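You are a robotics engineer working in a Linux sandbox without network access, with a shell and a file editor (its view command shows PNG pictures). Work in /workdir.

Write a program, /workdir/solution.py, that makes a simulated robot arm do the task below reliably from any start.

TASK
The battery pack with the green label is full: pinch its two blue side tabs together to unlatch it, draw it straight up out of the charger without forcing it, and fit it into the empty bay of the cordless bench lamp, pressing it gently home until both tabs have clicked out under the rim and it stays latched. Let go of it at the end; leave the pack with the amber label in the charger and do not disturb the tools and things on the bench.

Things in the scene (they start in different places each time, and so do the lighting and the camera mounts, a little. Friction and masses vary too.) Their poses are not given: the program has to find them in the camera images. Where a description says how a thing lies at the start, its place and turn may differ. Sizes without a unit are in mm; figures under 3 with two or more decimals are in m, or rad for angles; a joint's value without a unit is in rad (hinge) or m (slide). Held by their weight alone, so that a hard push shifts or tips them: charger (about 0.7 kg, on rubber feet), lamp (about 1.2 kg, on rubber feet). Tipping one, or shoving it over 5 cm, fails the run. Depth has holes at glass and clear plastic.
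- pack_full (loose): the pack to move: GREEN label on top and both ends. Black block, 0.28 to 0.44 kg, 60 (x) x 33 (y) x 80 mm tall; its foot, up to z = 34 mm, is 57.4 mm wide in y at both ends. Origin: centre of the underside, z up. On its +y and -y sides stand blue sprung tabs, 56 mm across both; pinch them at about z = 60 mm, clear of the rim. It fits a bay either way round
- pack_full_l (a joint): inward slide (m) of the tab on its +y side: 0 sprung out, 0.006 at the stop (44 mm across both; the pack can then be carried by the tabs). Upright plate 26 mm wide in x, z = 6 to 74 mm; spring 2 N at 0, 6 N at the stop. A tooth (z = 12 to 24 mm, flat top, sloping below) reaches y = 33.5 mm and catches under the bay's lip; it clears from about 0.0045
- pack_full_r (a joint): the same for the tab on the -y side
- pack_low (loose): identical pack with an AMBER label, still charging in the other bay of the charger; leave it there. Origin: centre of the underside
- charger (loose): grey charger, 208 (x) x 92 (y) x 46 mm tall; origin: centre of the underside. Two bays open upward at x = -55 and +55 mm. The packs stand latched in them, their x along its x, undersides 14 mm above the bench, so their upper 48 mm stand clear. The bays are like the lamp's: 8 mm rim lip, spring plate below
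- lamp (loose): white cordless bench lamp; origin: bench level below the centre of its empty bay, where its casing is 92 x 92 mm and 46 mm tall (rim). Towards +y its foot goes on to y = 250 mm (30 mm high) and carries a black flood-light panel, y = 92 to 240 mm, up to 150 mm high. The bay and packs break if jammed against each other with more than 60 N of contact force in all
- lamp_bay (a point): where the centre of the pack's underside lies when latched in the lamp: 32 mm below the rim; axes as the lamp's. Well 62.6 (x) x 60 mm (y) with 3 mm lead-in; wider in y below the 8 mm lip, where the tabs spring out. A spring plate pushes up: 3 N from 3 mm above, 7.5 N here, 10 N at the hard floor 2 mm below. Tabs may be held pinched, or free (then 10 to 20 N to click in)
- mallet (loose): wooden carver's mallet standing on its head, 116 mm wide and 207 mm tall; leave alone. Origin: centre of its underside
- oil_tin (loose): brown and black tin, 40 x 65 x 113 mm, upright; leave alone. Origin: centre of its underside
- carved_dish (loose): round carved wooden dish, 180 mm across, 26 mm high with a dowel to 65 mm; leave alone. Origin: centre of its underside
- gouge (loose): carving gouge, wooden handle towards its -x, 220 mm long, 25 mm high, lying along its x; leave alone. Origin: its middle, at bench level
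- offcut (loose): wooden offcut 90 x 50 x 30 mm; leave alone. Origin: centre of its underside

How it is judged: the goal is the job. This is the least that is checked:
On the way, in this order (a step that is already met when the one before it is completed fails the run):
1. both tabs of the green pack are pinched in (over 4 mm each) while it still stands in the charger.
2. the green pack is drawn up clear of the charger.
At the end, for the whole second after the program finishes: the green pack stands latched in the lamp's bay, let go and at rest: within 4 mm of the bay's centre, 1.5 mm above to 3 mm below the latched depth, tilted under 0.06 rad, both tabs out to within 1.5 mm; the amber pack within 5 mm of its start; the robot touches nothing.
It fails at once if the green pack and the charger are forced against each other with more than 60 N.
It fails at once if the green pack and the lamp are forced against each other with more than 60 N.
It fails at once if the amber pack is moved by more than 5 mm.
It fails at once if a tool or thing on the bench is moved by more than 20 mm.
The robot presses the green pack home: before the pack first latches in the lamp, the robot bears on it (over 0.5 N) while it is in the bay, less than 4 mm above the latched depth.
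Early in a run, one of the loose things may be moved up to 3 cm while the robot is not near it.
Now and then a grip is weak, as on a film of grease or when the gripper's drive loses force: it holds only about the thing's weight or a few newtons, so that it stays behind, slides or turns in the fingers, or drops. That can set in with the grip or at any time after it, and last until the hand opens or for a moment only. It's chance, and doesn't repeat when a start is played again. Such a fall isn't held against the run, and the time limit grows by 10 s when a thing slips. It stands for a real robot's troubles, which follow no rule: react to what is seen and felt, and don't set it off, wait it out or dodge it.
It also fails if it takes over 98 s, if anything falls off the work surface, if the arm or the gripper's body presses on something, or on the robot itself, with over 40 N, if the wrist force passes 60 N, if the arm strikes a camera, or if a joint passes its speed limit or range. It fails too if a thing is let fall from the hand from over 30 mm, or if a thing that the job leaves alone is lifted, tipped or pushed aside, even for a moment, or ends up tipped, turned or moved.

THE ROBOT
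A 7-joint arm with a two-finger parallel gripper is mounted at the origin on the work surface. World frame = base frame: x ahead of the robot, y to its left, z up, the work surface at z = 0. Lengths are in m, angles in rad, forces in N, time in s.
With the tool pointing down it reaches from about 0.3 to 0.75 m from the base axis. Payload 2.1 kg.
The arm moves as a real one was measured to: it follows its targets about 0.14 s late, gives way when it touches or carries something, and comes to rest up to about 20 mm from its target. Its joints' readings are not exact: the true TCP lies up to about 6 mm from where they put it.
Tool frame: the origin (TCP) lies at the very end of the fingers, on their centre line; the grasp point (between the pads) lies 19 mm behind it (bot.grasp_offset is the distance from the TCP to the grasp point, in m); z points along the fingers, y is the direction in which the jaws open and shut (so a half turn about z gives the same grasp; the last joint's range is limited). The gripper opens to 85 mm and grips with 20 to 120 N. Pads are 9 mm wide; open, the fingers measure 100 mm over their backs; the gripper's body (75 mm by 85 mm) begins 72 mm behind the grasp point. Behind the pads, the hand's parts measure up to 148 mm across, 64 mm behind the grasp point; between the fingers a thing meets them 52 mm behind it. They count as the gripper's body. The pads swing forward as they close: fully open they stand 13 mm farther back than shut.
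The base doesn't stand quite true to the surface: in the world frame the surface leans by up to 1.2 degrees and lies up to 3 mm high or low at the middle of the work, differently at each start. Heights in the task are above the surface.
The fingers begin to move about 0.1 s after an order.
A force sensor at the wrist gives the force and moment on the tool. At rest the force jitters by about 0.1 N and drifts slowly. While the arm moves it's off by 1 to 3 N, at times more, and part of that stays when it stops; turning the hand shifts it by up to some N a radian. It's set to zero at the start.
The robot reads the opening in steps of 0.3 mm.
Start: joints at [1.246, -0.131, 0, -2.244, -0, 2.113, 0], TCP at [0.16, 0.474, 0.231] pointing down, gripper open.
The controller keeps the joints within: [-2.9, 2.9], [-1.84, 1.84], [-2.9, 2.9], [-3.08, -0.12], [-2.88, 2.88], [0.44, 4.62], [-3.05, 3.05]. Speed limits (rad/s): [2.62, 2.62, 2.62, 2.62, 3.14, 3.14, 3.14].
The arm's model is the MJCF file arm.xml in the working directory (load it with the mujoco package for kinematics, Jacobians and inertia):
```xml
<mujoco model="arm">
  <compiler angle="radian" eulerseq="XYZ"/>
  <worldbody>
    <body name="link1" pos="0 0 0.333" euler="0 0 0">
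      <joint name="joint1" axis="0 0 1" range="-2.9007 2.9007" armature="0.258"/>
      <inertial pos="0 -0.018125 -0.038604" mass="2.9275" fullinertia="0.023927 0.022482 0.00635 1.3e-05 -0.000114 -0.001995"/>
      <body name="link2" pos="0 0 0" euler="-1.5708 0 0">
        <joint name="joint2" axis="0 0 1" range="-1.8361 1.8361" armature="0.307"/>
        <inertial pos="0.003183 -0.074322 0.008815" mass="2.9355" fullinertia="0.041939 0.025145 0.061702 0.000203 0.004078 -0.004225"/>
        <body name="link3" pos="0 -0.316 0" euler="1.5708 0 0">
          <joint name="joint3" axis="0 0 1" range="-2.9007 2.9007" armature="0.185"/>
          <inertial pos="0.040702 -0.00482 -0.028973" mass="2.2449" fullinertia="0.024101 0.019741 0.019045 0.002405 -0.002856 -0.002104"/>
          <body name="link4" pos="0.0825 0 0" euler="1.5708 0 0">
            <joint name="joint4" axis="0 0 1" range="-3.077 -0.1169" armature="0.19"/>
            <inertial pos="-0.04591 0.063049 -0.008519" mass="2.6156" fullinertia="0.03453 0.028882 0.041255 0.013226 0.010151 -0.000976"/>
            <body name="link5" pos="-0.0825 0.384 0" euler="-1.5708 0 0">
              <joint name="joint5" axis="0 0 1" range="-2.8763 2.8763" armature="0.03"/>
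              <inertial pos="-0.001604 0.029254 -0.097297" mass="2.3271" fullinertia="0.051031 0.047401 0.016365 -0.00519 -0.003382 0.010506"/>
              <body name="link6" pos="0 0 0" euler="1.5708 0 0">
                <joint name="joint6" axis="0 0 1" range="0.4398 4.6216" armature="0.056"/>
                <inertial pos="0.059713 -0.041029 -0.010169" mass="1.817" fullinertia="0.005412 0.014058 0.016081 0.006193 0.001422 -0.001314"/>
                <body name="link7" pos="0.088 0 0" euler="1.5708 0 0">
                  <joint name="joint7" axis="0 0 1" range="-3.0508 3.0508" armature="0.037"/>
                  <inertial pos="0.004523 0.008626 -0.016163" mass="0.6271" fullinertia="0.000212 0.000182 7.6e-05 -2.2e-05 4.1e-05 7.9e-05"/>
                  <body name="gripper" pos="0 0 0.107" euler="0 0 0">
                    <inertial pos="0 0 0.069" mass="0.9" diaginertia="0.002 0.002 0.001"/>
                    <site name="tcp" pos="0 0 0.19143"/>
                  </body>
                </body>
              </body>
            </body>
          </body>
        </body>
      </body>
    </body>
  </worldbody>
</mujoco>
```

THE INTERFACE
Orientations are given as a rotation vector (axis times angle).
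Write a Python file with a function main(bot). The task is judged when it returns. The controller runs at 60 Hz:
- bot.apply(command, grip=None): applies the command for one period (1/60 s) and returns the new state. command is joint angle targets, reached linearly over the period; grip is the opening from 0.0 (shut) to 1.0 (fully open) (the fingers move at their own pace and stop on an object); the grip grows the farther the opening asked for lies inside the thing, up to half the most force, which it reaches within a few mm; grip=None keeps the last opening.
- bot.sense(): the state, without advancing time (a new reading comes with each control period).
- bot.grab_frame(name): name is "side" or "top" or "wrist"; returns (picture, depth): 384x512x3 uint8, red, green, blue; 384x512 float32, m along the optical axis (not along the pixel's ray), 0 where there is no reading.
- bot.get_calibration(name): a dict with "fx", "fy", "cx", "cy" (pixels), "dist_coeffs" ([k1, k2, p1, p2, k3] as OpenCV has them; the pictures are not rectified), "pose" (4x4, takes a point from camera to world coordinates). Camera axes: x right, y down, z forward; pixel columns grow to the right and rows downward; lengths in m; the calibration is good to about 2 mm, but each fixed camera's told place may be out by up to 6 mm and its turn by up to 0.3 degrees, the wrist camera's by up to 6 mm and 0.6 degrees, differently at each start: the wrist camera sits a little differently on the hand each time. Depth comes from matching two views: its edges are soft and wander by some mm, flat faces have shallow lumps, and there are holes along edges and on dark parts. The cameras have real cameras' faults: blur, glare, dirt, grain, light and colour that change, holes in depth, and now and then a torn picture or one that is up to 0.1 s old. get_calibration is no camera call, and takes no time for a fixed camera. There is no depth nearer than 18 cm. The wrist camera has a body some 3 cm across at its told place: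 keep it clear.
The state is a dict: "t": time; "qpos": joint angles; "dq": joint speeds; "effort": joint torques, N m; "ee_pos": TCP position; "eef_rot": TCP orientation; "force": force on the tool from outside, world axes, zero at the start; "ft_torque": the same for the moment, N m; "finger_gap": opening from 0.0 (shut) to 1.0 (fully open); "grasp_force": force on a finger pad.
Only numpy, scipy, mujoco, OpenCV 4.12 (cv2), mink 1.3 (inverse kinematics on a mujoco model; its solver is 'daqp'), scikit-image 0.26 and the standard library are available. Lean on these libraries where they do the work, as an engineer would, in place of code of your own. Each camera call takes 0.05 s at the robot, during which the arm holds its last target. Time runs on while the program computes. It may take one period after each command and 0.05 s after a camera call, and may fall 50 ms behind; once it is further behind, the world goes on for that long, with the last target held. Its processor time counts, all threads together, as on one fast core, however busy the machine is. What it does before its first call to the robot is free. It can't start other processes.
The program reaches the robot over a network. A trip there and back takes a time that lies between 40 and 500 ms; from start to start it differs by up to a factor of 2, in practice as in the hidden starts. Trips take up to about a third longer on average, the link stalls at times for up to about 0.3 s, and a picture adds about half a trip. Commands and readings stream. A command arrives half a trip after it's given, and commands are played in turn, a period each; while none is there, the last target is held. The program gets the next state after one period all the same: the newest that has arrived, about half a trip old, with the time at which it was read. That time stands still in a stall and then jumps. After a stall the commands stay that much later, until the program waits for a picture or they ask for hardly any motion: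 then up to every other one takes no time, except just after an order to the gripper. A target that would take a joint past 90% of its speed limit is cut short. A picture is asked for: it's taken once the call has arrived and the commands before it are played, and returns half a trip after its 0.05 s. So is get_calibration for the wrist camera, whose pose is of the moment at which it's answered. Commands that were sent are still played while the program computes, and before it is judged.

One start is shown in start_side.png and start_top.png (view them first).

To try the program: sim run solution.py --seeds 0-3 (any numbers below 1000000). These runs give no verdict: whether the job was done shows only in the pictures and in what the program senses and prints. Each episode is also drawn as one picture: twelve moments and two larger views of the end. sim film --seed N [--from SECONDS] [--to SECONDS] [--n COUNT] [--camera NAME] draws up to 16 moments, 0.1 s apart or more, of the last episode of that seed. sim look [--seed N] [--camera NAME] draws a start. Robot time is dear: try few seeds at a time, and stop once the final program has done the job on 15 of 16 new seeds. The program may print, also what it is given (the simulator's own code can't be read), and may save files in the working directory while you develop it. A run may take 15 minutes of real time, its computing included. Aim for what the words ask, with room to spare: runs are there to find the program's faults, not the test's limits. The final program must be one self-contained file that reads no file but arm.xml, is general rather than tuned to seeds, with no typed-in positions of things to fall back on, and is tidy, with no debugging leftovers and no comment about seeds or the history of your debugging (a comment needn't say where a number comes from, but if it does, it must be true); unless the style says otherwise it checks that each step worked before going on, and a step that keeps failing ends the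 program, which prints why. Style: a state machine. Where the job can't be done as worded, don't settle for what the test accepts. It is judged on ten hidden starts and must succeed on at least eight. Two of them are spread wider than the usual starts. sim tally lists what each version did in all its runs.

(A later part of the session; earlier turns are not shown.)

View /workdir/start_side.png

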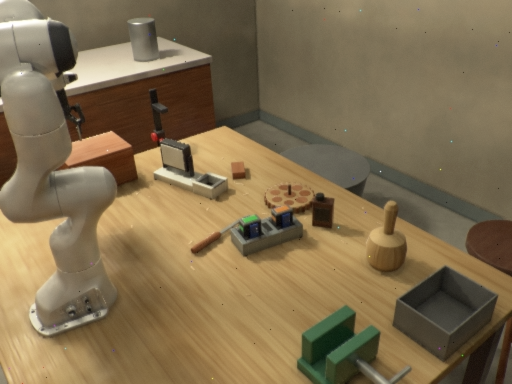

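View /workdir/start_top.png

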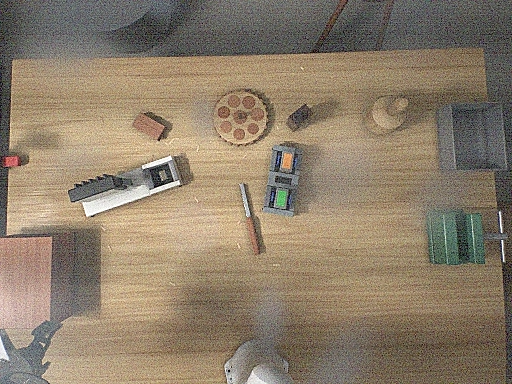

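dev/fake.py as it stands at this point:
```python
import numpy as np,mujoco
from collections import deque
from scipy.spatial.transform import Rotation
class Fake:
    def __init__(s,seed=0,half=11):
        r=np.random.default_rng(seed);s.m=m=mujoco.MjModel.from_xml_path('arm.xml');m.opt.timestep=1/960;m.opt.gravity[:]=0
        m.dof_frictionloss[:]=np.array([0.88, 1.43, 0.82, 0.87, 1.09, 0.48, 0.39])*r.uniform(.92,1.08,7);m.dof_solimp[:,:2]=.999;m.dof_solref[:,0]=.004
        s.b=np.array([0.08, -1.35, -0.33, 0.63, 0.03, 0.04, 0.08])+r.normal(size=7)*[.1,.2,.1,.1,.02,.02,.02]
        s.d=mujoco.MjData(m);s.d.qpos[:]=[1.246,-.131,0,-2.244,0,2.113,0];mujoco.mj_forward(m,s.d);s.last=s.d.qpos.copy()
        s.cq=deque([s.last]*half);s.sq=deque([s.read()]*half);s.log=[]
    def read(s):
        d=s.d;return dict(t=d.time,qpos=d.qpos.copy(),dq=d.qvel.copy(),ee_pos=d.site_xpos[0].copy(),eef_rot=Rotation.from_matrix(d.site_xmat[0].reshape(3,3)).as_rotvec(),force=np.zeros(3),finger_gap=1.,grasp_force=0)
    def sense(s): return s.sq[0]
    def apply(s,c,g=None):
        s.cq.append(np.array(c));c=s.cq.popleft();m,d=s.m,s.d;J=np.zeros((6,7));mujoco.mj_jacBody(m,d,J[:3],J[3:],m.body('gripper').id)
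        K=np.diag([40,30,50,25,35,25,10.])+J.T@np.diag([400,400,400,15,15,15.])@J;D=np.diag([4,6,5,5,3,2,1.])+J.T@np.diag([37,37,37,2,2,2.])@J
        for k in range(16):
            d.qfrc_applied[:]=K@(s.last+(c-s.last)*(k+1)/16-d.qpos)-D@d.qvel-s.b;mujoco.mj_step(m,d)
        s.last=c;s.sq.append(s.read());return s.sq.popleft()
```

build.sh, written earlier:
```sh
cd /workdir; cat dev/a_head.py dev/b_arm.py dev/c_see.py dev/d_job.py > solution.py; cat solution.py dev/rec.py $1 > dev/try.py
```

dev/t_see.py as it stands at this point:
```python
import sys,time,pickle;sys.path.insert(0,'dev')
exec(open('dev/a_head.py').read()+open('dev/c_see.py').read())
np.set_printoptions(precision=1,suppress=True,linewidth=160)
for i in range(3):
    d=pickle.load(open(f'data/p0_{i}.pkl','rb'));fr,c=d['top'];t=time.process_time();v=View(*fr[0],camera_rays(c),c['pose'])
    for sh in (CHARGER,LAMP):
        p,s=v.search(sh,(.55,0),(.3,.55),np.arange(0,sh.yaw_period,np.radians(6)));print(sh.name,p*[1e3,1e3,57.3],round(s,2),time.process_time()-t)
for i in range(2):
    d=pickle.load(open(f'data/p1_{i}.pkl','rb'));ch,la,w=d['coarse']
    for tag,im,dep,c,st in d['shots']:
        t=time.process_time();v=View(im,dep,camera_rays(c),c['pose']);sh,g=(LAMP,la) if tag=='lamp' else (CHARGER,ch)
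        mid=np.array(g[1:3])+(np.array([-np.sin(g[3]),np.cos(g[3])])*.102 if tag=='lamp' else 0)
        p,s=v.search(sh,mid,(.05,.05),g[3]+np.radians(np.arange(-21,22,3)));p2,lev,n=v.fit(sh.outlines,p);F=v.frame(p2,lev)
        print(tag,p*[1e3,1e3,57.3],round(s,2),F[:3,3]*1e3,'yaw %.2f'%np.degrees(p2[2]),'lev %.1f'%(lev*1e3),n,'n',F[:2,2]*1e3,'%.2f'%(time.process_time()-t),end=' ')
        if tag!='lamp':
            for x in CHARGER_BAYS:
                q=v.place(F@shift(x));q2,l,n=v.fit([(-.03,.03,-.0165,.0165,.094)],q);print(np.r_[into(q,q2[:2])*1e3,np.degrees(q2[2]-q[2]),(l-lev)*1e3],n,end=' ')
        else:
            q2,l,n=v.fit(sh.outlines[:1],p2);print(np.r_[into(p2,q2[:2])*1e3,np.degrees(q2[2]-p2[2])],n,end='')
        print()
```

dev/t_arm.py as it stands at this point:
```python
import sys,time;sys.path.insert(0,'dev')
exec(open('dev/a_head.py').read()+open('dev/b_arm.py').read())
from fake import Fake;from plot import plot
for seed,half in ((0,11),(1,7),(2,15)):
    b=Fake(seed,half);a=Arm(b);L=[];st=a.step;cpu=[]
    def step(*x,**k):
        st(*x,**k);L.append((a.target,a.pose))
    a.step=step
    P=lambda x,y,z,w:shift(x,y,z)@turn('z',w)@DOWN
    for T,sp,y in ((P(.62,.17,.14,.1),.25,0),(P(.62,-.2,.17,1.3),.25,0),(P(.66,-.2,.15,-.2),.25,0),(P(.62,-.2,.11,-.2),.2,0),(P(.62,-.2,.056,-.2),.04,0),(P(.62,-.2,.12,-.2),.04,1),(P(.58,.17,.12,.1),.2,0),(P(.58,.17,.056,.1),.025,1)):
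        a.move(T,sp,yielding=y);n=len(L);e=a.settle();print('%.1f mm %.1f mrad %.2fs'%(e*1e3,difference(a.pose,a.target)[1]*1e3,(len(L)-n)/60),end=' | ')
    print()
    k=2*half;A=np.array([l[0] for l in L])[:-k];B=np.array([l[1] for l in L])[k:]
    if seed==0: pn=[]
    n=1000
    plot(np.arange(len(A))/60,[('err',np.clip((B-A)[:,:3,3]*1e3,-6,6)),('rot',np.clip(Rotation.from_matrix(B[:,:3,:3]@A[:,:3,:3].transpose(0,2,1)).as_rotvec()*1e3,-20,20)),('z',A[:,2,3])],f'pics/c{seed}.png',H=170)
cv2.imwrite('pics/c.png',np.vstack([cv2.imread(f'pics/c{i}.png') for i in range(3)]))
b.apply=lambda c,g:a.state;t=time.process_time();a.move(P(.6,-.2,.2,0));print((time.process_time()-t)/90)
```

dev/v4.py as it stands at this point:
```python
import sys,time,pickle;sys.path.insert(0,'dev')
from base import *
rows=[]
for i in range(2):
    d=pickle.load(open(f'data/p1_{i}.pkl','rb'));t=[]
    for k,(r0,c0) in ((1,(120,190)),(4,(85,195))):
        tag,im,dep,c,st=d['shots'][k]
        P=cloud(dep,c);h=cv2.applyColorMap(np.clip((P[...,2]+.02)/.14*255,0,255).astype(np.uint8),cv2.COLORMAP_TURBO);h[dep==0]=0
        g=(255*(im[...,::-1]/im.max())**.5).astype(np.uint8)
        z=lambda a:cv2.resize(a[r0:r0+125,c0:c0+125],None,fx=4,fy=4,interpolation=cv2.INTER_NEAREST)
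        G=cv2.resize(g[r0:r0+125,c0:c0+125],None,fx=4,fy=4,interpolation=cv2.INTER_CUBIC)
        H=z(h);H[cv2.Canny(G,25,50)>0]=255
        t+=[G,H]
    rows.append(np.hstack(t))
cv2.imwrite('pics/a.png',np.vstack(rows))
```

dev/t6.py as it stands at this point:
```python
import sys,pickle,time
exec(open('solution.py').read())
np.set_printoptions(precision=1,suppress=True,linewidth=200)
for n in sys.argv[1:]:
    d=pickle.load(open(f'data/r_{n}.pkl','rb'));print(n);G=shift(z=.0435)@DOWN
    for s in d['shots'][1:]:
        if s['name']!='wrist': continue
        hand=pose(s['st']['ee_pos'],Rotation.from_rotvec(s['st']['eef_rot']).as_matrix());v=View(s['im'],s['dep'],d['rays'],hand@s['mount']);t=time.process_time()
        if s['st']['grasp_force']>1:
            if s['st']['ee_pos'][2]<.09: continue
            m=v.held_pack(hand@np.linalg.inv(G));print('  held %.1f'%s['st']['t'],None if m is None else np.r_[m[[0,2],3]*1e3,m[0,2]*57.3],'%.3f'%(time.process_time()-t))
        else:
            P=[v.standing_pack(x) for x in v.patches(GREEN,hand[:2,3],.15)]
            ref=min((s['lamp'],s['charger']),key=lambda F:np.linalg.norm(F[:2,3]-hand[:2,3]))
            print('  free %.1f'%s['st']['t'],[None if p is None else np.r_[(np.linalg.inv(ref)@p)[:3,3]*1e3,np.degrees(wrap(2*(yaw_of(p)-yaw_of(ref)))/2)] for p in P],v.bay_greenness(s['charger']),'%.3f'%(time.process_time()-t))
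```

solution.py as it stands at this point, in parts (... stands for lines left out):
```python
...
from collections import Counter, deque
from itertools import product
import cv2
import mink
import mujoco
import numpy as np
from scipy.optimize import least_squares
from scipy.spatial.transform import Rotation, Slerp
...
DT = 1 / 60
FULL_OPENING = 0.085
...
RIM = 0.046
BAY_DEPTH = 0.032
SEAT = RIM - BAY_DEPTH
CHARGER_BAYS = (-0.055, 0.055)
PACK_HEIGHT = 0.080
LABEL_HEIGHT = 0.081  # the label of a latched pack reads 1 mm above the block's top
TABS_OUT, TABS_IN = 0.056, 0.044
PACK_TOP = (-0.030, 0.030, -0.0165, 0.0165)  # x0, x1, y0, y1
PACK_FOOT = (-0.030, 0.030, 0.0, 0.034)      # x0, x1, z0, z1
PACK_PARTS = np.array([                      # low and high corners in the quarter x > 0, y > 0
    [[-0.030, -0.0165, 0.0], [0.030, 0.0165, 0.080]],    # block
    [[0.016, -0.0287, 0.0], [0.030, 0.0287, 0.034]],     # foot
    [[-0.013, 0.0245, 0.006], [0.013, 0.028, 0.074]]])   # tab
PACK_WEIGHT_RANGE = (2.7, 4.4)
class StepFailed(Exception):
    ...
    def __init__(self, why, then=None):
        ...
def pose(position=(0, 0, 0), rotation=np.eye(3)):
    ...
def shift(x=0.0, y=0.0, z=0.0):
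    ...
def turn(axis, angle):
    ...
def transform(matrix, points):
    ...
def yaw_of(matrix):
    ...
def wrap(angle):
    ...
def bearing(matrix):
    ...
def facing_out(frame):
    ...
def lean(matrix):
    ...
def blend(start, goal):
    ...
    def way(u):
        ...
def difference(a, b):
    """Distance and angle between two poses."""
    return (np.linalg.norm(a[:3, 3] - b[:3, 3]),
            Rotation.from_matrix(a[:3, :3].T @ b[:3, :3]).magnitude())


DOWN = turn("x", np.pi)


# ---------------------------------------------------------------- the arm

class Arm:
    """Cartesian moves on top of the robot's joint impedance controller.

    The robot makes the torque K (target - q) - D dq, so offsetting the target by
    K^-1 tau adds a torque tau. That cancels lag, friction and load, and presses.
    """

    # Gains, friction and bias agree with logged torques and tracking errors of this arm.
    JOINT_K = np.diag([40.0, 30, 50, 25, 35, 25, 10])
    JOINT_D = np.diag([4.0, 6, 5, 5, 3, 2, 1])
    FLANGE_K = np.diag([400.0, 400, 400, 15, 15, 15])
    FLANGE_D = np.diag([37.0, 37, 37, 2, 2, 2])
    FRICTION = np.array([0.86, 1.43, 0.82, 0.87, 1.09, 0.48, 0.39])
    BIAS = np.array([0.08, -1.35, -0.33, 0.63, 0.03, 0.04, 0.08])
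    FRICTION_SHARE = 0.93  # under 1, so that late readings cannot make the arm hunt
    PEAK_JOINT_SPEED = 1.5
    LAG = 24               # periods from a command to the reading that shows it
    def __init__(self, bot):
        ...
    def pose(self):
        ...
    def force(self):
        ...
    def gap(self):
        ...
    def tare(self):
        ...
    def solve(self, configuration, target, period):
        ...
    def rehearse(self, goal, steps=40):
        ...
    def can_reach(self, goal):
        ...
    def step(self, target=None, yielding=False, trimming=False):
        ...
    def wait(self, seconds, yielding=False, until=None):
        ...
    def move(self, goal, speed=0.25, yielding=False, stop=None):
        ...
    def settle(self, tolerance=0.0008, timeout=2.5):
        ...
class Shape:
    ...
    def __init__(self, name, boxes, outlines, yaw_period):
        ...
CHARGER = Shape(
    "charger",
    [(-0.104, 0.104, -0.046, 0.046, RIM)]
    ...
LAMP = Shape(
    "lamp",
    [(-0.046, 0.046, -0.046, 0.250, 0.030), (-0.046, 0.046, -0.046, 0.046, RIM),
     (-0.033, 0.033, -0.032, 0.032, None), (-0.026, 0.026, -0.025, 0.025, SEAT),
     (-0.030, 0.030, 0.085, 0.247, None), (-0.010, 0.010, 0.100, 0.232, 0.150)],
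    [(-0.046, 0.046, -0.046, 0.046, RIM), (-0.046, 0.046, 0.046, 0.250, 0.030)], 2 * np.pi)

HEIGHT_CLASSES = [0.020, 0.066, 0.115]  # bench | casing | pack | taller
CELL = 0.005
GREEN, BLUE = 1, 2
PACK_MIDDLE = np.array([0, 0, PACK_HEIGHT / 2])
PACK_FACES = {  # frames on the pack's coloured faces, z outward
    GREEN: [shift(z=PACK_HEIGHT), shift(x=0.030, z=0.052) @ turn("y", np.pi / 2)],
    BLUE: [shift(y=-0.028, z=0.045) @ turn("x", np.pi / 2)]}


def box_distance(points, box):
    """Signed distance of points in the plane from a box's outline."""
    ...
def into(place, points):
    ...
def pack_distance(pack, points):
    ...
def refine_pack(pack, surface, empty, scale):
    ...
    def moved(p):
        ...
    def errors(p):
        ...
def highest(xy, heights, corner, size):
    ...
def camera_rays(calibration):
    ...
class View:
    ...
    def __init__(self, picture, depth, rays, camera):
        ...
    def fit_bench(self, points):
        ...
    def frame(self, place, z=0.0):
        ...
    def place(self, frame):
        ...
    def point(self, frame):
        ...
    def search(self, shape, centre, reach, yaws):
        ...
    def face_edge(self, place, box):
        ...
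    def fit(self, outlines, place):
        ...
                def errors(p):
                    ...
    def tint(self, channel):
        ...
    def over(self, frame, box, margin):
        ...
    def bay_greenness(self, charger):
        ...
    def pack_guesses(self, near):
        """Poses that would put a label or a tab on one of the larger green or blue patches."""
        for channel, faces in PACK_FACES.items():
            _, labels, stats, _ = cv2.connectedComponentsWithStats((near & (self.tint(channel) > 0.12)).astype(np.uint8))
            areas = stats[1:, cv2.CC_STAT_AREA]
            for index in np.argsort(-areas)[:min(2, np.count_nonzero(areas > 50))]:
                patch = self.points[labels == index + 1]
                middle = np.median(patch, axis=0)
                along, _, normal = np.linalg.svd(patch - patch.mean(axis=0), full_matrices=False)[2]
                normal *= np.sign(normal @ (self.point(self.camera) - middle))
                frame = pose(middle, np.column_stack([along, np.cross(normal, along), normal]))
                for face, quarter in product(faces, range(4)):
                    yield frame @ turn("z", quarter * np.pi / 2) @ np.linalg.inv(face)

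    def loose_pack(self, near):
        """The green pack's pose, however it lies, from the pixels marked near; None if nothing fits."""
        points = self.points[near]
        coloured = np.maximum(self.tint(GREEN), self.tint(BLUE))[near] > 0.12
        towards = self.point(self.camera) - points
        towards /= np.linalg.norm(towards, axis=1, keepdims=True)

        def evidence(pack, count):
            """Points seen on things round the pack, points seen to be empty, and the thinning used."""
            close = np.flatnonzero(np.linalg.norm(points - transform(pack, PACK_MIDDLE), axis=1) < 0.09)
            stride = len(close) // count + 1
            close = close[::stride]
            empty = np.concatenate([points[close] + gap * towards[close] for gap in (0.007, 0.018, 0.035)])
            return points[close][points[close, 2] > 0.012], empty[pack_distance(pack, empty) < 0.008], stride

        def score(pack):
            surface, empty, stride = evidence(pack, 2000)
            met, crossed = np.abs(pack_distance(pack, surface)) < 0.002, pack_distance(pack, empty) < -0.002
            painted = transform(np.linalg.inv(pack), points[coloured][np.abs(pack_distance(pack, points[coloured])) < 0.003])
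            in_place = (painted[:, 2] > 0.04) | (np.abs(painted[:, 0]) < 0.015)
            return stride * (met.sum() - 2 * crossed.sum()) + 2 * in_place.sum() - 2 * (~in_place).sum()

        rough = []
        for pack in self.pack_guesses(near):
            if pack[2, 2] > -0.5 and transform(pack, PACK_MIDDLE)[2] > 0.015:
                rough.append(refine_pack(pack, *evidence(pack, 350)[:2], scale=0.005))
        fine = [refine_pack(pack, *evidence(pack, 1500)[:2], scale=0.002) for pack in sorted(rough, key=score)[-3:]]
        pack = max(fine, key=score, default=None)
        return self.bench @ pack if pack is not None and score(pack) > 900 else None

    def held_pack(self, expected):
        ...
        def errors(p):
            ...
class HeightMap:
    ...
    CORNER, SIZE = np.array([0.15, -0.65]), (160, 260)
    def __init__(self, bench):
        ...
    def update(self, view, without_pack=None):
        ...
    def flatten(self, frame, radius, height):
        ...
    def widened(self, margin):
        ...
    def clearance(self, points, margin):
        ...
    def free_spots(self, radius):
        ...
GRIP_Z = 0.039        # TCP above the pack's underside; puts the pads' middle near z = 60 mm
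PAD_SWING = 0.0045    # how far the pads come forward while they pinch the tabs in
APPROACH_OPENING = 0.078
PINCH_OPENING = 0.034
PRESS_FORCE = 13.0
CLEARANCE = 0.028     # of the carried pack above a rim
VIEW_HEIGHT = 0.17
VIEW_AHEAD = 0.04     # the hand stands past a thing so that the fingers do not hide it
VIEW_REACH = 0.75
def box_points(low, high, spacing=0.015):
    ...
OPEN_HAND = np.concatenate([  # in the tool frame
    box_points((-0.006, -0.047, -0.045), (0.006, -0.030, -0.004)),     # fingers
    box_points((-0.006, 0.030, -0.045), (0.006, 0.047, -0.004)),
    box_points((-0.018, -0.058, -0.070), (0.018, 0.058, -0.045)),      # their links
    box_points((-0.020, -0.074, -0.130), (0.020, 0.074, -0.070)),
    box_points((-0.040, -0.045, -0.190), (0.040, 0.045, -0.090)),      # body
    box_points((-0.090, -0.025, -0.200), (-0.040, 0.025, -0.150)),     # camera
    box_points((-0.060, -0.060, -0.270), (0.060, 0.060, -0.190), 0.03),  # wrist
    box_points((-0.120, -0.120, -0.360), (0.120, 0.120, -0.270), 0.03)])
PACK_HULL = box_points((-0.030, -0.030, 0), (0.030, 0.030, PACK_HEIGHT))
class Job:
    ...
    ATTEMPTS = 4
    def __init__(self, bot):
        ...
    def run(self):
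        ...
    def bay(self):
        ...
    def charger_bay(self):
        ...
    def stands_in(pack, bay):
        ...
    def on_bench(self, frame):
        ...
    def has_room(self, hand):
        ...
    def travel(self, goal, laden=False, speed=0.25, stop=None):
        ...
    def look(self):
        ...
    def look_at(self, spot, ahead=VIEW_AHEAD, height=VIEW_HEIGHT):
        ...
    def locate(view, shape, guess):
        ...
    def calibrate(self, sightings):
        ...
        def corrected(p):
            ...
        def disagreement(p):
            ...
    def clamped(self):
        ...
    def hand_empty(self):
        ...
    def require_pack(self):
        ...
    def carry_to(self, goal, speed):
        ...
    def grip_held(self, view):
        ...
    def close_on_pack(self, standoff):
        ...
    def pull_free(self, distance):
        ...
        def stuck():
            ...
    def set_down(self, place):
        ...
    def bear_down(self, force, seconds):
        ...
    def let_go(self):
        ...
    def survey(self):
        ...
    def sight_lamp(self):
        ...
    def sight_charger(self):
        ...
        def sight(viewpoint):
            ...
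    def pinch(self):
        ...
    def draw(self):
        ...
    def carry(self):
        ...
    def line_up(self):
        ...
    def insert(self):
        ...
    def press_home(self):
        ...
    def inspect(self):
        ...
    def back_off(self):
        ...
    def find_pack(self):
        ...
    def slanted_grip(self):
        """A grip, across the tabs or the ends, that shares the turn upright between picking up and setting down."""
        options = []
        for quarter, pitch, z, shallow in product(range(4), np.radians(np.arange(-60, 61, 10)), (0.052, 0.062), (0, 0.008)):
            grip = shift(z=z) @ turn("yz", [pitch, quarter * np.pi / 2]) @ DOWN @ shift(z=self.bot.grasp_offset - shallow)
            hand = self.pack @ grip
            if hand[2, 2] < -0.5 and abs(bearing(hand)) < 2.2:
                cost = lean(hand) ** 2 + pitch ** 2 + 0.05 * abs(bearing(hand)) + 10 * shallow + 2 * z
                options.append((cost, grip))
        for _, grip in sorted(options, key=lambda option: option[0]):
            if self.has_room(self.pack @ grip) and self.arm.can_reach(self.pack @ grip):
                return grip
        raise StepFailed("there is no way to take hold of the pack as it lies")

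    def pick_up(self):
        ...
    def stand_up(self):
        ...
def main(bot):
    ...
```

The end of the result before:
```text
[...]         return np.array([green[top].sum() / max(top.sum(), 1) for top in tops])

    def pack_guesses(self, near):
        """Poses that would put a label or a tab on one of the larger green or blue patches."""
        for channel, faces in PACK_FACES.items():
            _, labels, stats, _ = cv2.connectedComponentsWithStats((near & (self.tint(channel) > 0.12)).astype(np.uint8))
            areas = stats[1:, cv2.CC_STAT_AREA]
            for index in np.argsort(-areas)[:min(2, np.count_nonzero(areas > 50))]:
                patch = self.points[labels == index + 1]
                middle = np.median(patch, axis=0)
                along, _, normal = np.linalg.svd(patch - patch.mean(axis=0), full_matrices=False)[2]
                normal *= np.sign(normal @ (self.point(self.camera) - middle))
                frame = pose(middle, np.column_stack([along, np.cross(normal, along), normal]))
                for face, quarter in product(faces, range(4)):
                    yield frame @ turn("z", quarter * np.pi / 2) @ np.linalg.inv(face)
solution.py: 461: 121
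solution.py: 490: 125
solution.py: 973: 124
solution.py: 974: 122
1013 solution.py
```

```bash
cd /workdir; python - <<'E'
def rep(a,b):
    global s
    assert a in s,a
    s=s.replace(a,b)
p='dev/c_see.py';s=open(p).read()
rep('''            _, labels, stats, _ = cv2.connectedComponentsWithStats((near & (self.tint(channel) > 0.12)).astype(np.uint8))
''','''            coloured = near & (self.tint(channel) > MIN_TINT)
            _, labels, stats, _ = cv2.connectedComponentsWithStats(coloured.astype(np.uint8))
''')
rep("[near] > 0.12","[near] > MIN_TINT");rep("GREEN, BLUE = 1, 2\n","GREEN, BLUE = 1, 2\nMIN_TINT = 0.12\n")
rep("        coloured = np.maximum(self.tint(GREEN), self.tint(BLUE))[near] > MIN_TINT\n","        coloured = points[np.maximum(self.tint(GREEN), self.tint(BLUE))[near] > MIN_TINT]\n")
rep("points[coloured][np.abs(pack_distance(pack, points[coloured])) < 0.003])","coloured[np.abs(pack_distance(pack, coloured)) < 0.003])")
open(p,'w').write(s)
p='dev/d_job.py';s=open(p).read()
rep('''        options = []
        for quarter, pitch, z, shallow in product(range(4), np.radians(np.arange(-60, 61, 10)), (0.052, 0.062), (0, 0.008)):
            grip = shift(z=z) @ turn("yz", [pitch, quarter * np.pi / 2]) @ DOWN @ shift(z=self.bot.grasp_offset - shallow)
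''','''        options, pitches = [], np.radians(np.arange(-60, 61, 10))
        for quarter, pitch, z, shallow in product(range(4), pitches, (0.052, 0.062), (0, 0.008)):
            pads = shift(z=z) @ turn("yz", [pitch, quarter * np.pi / 2]) @ DOWN
            grip = pads @ shift(z=self.bot.grasp_offset - shallow)
''')
open(p,'w').write(s)
p='dev/b_arm.py';s=open(p).read()
rep("# under 1, so that late readings cannot make the arm hunt","# under 1, so that the arm does not hunt on late readings")
open(p,'w').write(s)
E
sh dev/build.sh; awk 'length>120' solution.py; python dev/t8.py 43f5e2 | tail -1; sim run solution.py --seeds 100-107
```

```text
         the pack is at [0.58 0.17 0.04], leaning 84 degrees
seed 100: ran (35.55 s, 1.05 s of it while the program computed)
  peaks (forces smoothed over 0.04 s; joint_speed as a share of its limit): {'wrist_N': 10.71, 'joint_speed': 0.48}
  printed:
      0.0 s  survey
      0.0 s  sight_lamp
      4.2 s  sight_charger
     10.8 s  pinch
     16.1 s  draw
     19.6 s  carry
     21.7 s  line_up
             the lamp is not where it was
     25.3 s  insert
     27.8 s  press_home
             the tabs follow the fingers with 3.1 N
     32.4 s  inspect
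             the pack's top stands -0.0 mm from its latched height
     34.0 s  done: the green pack is latched in the lamp
seed 101: ran (35.44 s, 1.12 s of it while the program computed)
  peaks (forces smoothed over 0.04 s; joint_speed as a share of its limit): {'wrist_N': 11.3, 'joint_speed': 0.47}
  printed:
      0.0 s  survey
      0.0 s  sight_lamp
      4.7 s  sight_charger
     10.8 s  pinch
     16.0 s  draw
     19.5 s  carry
     21.8 s  line_up
             the lamp is not where it was
     25.2 s  insert
     27.6 s  press_home
             the tabs follow the fingers with 3.2 N
     32.2 s  inspect
             the pack's top stands -0.1 mm from its latched height
     33.9 s  done: the green pack is latched in the lamp
seed 102: ran (33.37 s, 0.93 s of it while the program computed)
  peaks (forces smoothed over 0.04 s; joint_speed as a share of its limit): {'wrist_N': 11.27, 'joint_speed': 0.48}
  printed:
      0.0 s  survey
      0.0 s  sight_lamp
      4.0 s  sight_charger
      9.9 s  pinch
     15.3 s  draw
     18.7 s  carry
     20.9 s  line_up
     23.4 s  insert
     25.8 s  press_home
             the tabs follow the fingers with 3.2 N
     30.4 s  inspect
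             the pack's top stands -0.2 mm from its latched height
     31.9 s  done: the green pack is latched in the lamp
seed 103: ran (35.5 s, 0.97 s of it while the program computed)
  peaks (forces smoothed over 0.04 s; joint_speed as a share of its limit): {'wrist_N': 11.79, 'joint_speed': 0.47}
  printed:
      0.0 s  survey
      0.0 s  sight_lamp
      4.9 s  sight_charger
     11.2 s  pinch
     16.0 s  draw
     20.1 s  carry
     22.3 s  line_up
     25.0 s  insert
     27.4 s  press_home
             the tabs follow the fingers with 3.2 N
     32.0 s  inspect
             the pack's top stands +0.1 mm from its latched height
     33.8 s  done: the green pack is latched in the lamp
seed 104: ran (37.84 s, 0.95 s of it while the program computed)
  peaks (forces smoothed over 0.04 s; joint_speed as a share of its limit): {'wrist_N': 12.05, 'joint_speed': 0.48}
  printed:
      0.0 s  survey
      0.0 s  sight_lamp
      4.4 s  sight_charger
     10.4 s  pinch
     16.8 s  draw
     20.3 s  carry
     22.7 s  line_up
             the lamp is not where it was
     27.5 s  insert
     29.9 s  press_home
             the tabs follow the fingers with 3.1 N
     34.5 s  inspect
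             the pack's top stands -0.3 mm from its latched height
     36.2 s  done: the green pack is latched in the lamp
seed 105: ran (34.08 s, 1.03 s of it while the program computed)
  peaks (forces smoothed over 0.04 s; joint_speed as a share of its limit): {'wrist_N': 10.68, 'joint_speed': 0.48}
  printed:
      0.0 s  survey
      0.0 s  sight_lamp
      4.7 s  sight_charger
     10.7 s  pinch
     15.5 s  draw
     19.0 s  carry
     20.9 s  line_up
     23.9 s  insert
     26.3 s  press_home
             the tabs follow the fingers with 3.2 N
     30.9 s  inspect
             the pack's top stands +0.0 mm from its latched height
     32.5 s  done: the green pack is latched in the lamp
seed 106: ran (34.4 s, 1.02 s of it while the program computed)
  peaks (forces smoothed over 0.04 s; joint_speed as a share of its limit): {'wrist_N': 10.23, 'joint_speed': 0.48}
  printed:
      0.0 s  survey
      0.0 s  sight_lamp
      4.3 s  sight_charger
     10.3 s  pinch
     15.3 s  draw
     18.8 s  carry
     21.6 s  line_up
     24.2 s  insert
     26.7 s  press_home
             the tabs follow the fingers with 3.1 N
     31.2 s  inspect
             the pack's top stands -0.2 mm from its latched height
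     32.9 s  done: the green pack is latched in the lamp
seed 107: ran (34.82 s, 1.16 s of it while the program computed)
  peaks (forces smoothed over 0.04 s; joint_speed as a share of its limit): {'wrist_N': 11.1, 'joint_speed': 0.48}
  printed:
      0.0 s  survey
      0.0 s  sight_lamp
      4.8 s  sight_charger
     10.6 s  pinch
     16.1 s  draw
     19.6 s  carry
     21.6 s  line_up
             the lamp is not where it was
     24.7 s  insert
     27.1 s  press_home
             the tabs follow the fingers with 3.2 N
     31.7 s  inspect
             the pack's top stands -0.1 mm from its latched height
     33.2 s  done: the green pack is latched in the lamp
seed 100 drawn, picture: /workdir/pics/film_31_100.png
seed 101 drawn, picture: /workdir/pics/film_31_101.png
seed 102 drawn, picture: /workdir/pics/film_31_102.png
seed 103 drawn, picture: /workdir/pics/film_31_103.png
seed 104 drawn, picture: /workdir/pics/film_31_104.png
seed 105 drawn, picture: /workdir/pics/film_31_105.png
seed 106 drawn, picture: /workdir/pics/film_31_106.png
seed 107 drawn, picture: /workdir/pics/film_31_107.png
8 run
Traceback (most recent call last):
  File "/workdir/dev/t8.py", line 12, in <module>
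    j.arm.move(H(s));j.look_at=lambda *a,**k:V(s);t=time.process_time();nx=j.find_pack();print(n,nx.__name__,'cpu %.2f'%(time.process_time()-t),'hand lean',np.degrees(lean(j.pack@j.grip)).round(),'grip',j.grip[:3,1:].T.ravel())
                                                                           ~~~~~~~~~~~^^
  File "<string>", line 956, in find_pack
  File "<string>", line 643, in bay
ValueError: matmul: Input operand 1 does not have enough dimensions (has 0, gufunc core with signature (n?,k),(k,m?)->(n?,m?) requires 1)
```

```bash
cd /workdir; sed -i 's/j=Job(b);/j=Job(b);j.way_round=np.eye(4);/' dev/t8.py; python dev/t8.py 43f5e2 067b63 d583db| grep place; sim run solution.py --seeds 108-115 | grep -Ev "s  (survey|sight_|pinch|draw|carry|line_up|insert|press_home|inspect)|printed|drawn"
python - <<'E'
import cv2,glob,numpy as np
T=[];D=[]
for s in range(100,116):
    im=cv2.imread(sorted(glob.glob(f'pics/film_*_{s}.png'))[-1])
    a,b=im[0:225,0:300],im[450:675,900:1200]
    w=cv2.resize(im[675+90:675+290,200:420],(220,200));cv2.putText(w,str(s),(4,18),0,.6,(255,255,255),2)
    c=lambda x:cv2.resize(x[60:180,90:260],(283,200),interpolation=cv2.INTER_CUBIC)
    f=lambda x:cv2.cvtColor(c(x),cv2.COLOR_BGR2GRAY)
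    T.append(np.hstack([w,np.dstack([f(a),f(b),f(a)])]))
cv2.imwrite('pics/a.png',np.vstack([np.hstack(T[k:k+4]) for k in range(0,16,4)]))
E
```

View /workdir/pics/a.png

```text
  q [ 0.35  0.4  -0.   -2.27 -1.8   2.5   2.52] place [ 0.59  0.11 -0.  ] time 16.2 max ik err, speed [0.04 1.13]
  q [ 0.25  0.98 -0.   -1.08  0.17  1.41  0.21] place [0.55 0.19 0.  ] time 12.8 max ik err, speed [0.05 1.27]
  q [-0.05  0.55  0.   -1.87  0.49  2.05 -2.45] place [ 0.55  0.07 -0.01] time 12.4 max ik err, speed [0.03 1.36]
seed 108: ran (33.74 s, 0.94 s of it while the program computed)
  peaks (forces smoothed over 0.04 s; joint_speed as a share of its limit): {'wrist_N': 11.56, 'joint_speed': 0.46}
             the tabs follow the fingers with 2.7 N
             the pack's top stands -0.1 mm from its latched height
     32.1 s  done: the green pack is latched in the lamp
seed 109: ran (38.53 s, 0.93 s of it while the program computed)
  peaks (forces smoothed over 0.04 s; joint_speed as a share of its limit): {'wrist_N': 10.79, 'joint_speed': 0.48}
             the lamp is not where it was
             the tabs follow the fingers with 3.1 N
             the pack's top stands -0.3 mm from its latched height
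     36.9 s  done: the green pack is latched in the lamp
seed 110: ran (33.22 s, 1.02 s of it while the program computed)
  peaks (forces smoothed over 0.04 s; joint_speed as a share of its limit): {'wrist_N': 12.01, 'joint_speed': 0.47}
             the lamp is not where it was
             the tabs follow the fingers with 3.1 N
             the pack's top stands -0.3 mm from its latched height
     31.7 s  done: the green pack is latched in the lamp
seed 111: ran (35.14 s, 0.9 s of it while the program computed)
  peaks (forces smoothed over 0.04 s; joint_speed as a share of its limit): {'wrist_N': 11.29, 'joint_speed': 0.47}
             the tabs follow the fingers with 3.1 N
             the pack's top stands -0.2 mm from its latched height
     33.5 s  done: the green pack is latched in the lamp
seed 112: ran (34.86 s, 0.79 s of it while the program computed)
  peaks (forces smoothed over 0.04 s; joint_speed as a share of its limit): {'wrist_N': 10.7, 'joint_speed': 0.48}
             the lamp is not where it was
             the tabs follow the fingers with 3.1 N
             the pack's top stands -0.1 mm from its latched height
     33.3 s  done: the green pack is latched in the lamp
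seed 113: ran (34.38 s, 0.92 s of it while the program computed)
  peaks (forces smoothed over 0.04 s; joint_speed as a share of its limit): {'wrist_N': 11.08, 'joint_speed': 0.48}
             the lamp is not where it was
             the tabs follow the fingers with 3.1 N
             the pack's top stands -0.1 mm from its latched height
     32.8 s  done: the green pack is latched in the lamp
seed 114: ran (37.76 s, 1.0 s of it while the program computed)
  peaks (forces smoothed over 0.04 s; joint_speed as a share of its limit): {'wrist_N': 11.69, 'joint_speed': 0.47}
             the lamp is not where it was
             the tabs follow the fingers with 3.1 N
             the pack's top stands -0.2 mm from its latched height
     36.1 s  done: the green pack is latched in the lamp
seed 115: ran (34.12 s, 0.77 s of it while the program computed)
  peaks (forces smoothed over 0.04 s; joint_speed as a share of its limit): {'wrist_N': 12.27, 'joint_speed': 0.47}
             the lamp is not where it was
             the tabs follow the fingers with 3.2 N
             the pack's top stands +0.1 mm from its latched height
     32.5 s  done: the green pack is latched in the lamp
8 run
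```

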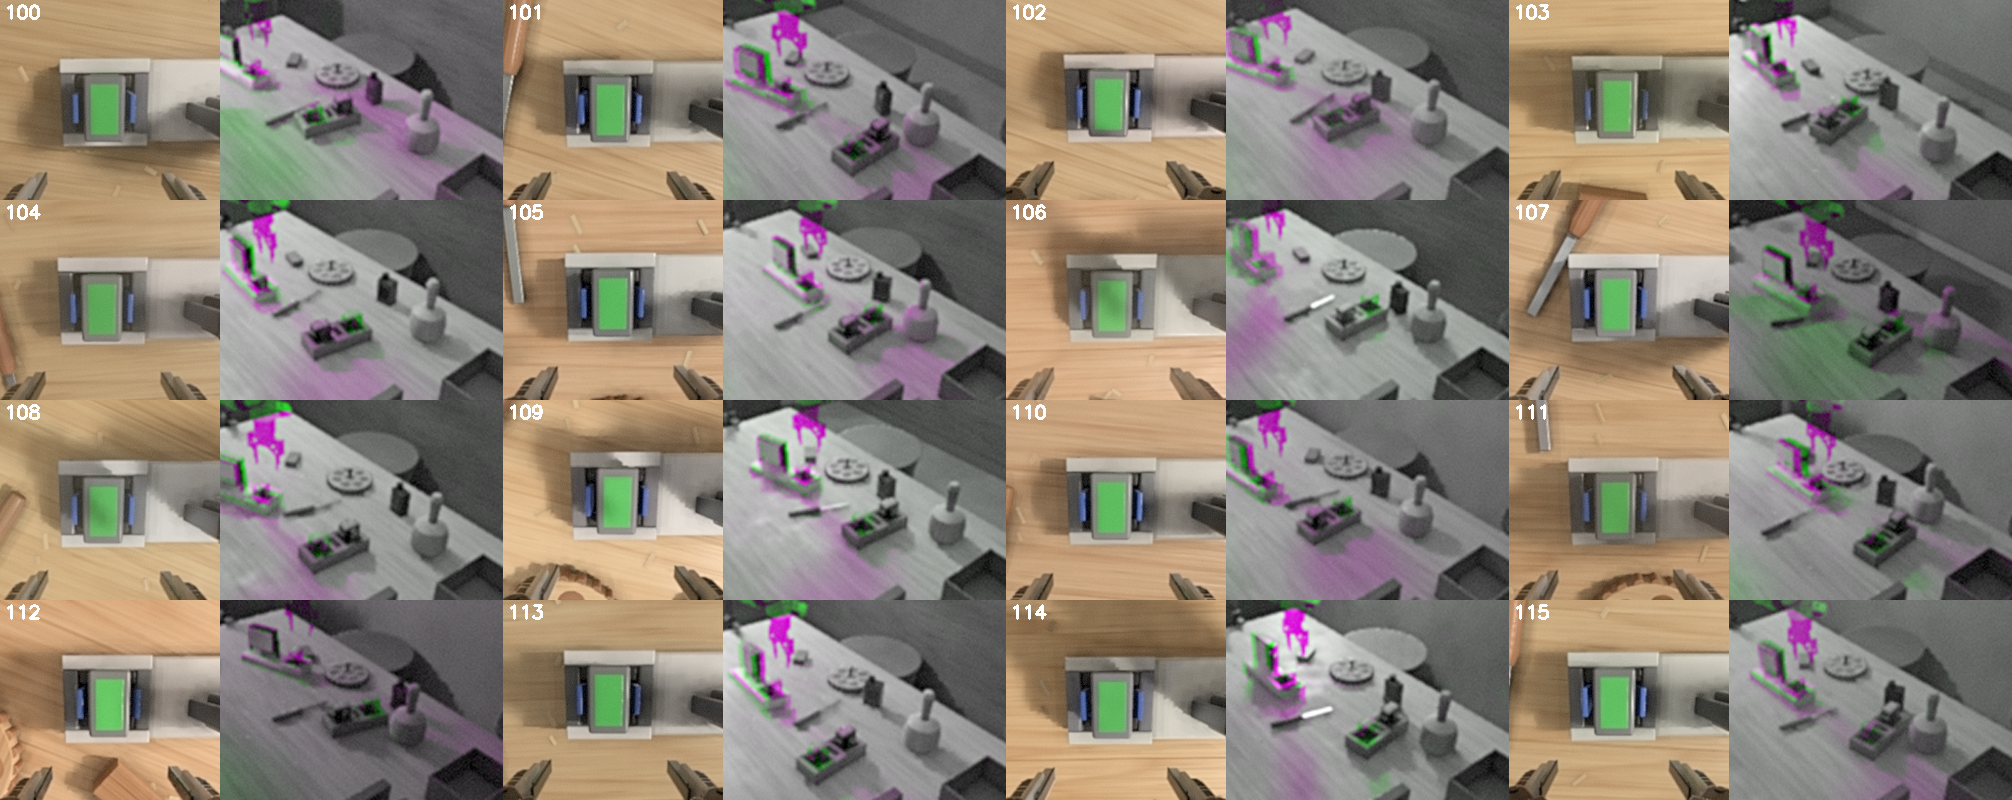

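```bash
cd /workdir; cat > dev/t10.py <<'E'
import sys;sys.path.insert(0,'dev')
exec(open('solution.py').read());from fake import Fake
for name,gone in (('flicker',lambda t:.8<t<.85),('lost',lambda t:t>.8)):
    b=Fake();b.get_calibration=lambda n:dict(fx=214.81,fy=214.81,cx=255.5,cy=191.5,dist_coeffs=np.zeros(5),pose=np.eye(4))
    j=Job(b);j.map=HeightMap(np.eye(4));j.grip=shift(z=.0435)@DOWN;j.lamp=shift(.5,.15);j.way_round=np.eye(4);j.hand_empty=lambda:gone(b.d.time)
    try: print(name,j.carry().__name__,j.arm.target[:3,3].round(3))
    except StepFailed as e: print(name,e,'->',e.then.__name__)
E
python dev/t10.py; sim tally; grep -nEi "seed|debug|pickle|open\(" solution.py
```

```text
flicker line_up [0.5   0.15  0.118]
lost the pack has left the fingers -> back_off
version 1, dev/probe0.py: 3 runs, on seeds 0-2; peak wrist force 0 N, highest fall 0 mm, largest shift of a thing to be left alone 0 mm
version 2, dev/probe1.py: 2 runs, on seeds 1-2; peak wrist force 1 N, highest fall 0 mm, largest shift of a thing to be left alone 0 mm
version 3, dev/try.py: 1 runs, on seeds 2; peak wrist force 6 N, highest fall 0 mm, largest shift of a thing to be left alone 0 mm
version 4, dev/try.py: 1 runs, on seeds 1; peak wrist force 13 N, highest fall 0 mm, largest shift of a thing to be left alone 0 mm
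version 5, dev/try.py: 4 runs, on seeds 3-6; peak wrist force 9 N, highest fall 0 mm, largest shift of a thing to be left alone 0 mm
version 6, dev/try.py: 4 runs, on seeds 7-10; peak wrist force 12 N, highest fall 42 mm, largest shift of a thing to be left alone 31 mm
version 7, dev/try.py: 4 runs, on seeds 11-14; peak wrist force 13 N, highest fall 54 mm, largest shift of a thing to be left alone 60 mm
version 8, dev/try.py: 4 runs, on seeds 15-18; peak wrist force 12 N, highest fall 10 mm, largest shift of a thing to be left alone 29 mm
version 9, solution.py as it stands: 16 runs, on seeds 100-115; peak wrist force 12 N, highest fall 0 mm, largest shift of a thing to be left alone 0 mm
```

```bash
cd /workdir; cat > dev/t11.py <<'E'
import sys,pickle
exec(open('solution.py').read())
rows=[]
for n in '16a4bd f1ca51 e838ad 3c718f 37c204'.split():
    d=pickle.load(open(f'data/r_{n}.pkl','rb'));S=[s for s in d['shots'] if s['name']=='wrist' and s['st']['grasp_force']<1];row=[]
    pre=[s for s in S if s['st']['t']<14];post=[s for s in S if s['st']['t']>14]
    for grp in (pre,[s for s in post if s['st']['t']<30],[s for s in post if s['st']['t']>30]):
        G=np.full((180,260),-1.)
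        for s in grp:
            hand=pose(s['st']['ee_pos'],Rotation.from_rotvec(s['st']['eef_rot']).as_matrix());v=View(s['im'],s['dep'],d['rays'],hand@S[-1]['mount'])
            P=v.points[v.valid];c=((P[:,:2]-[.28,-.4])/.003).astype(int);k=np.all((c>=0)&(c<G.shape),1);H=np.full(G.shape,-1.);np.maximum.at(H,tuple(c[k].T),P[k,2]);G=np.where(H>-1,H,G)
        im=cv2.applyColorMap(np.clip((G+.005)/.07*255,0,255).astype(np.uint8),cv2.COLORMAP_TURBO);im[G==-1]=0;im=cv2.resize(im,None,fx=2,fy=2,interpolation=0)
        im[::40]=im[::40]//2+100;im[:,::40]=im[:,::40]//2+100;row.append(im)
    rows.append(np.hstack(row))
cv2.imwrite('pics/a.png',np.vstack(rows))
E
python dev/t11.py
```

View /workdir/pics/a.png

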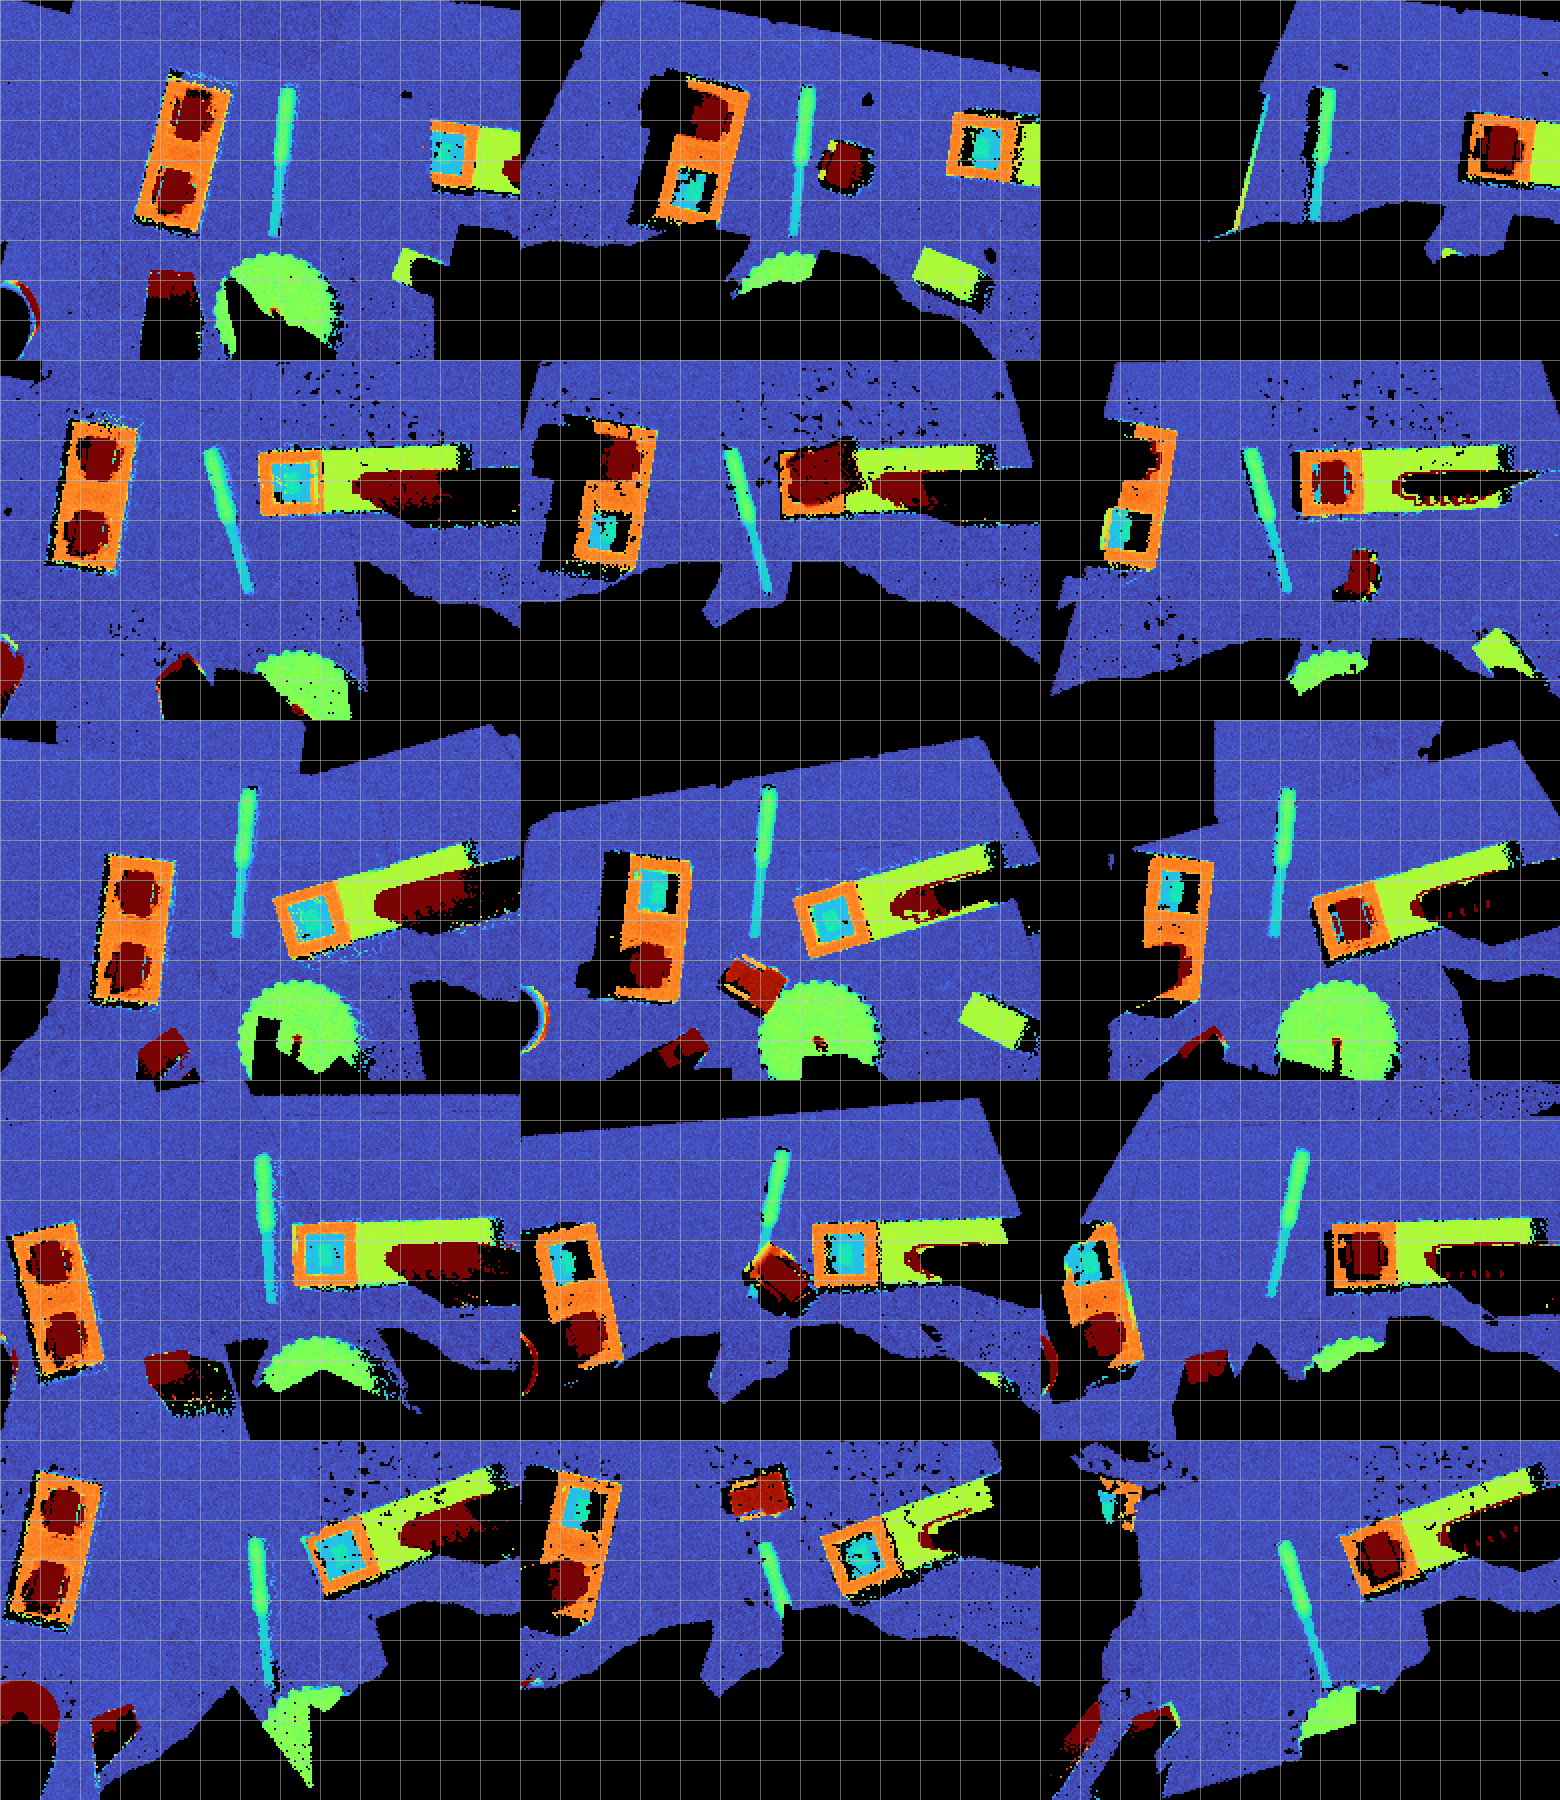

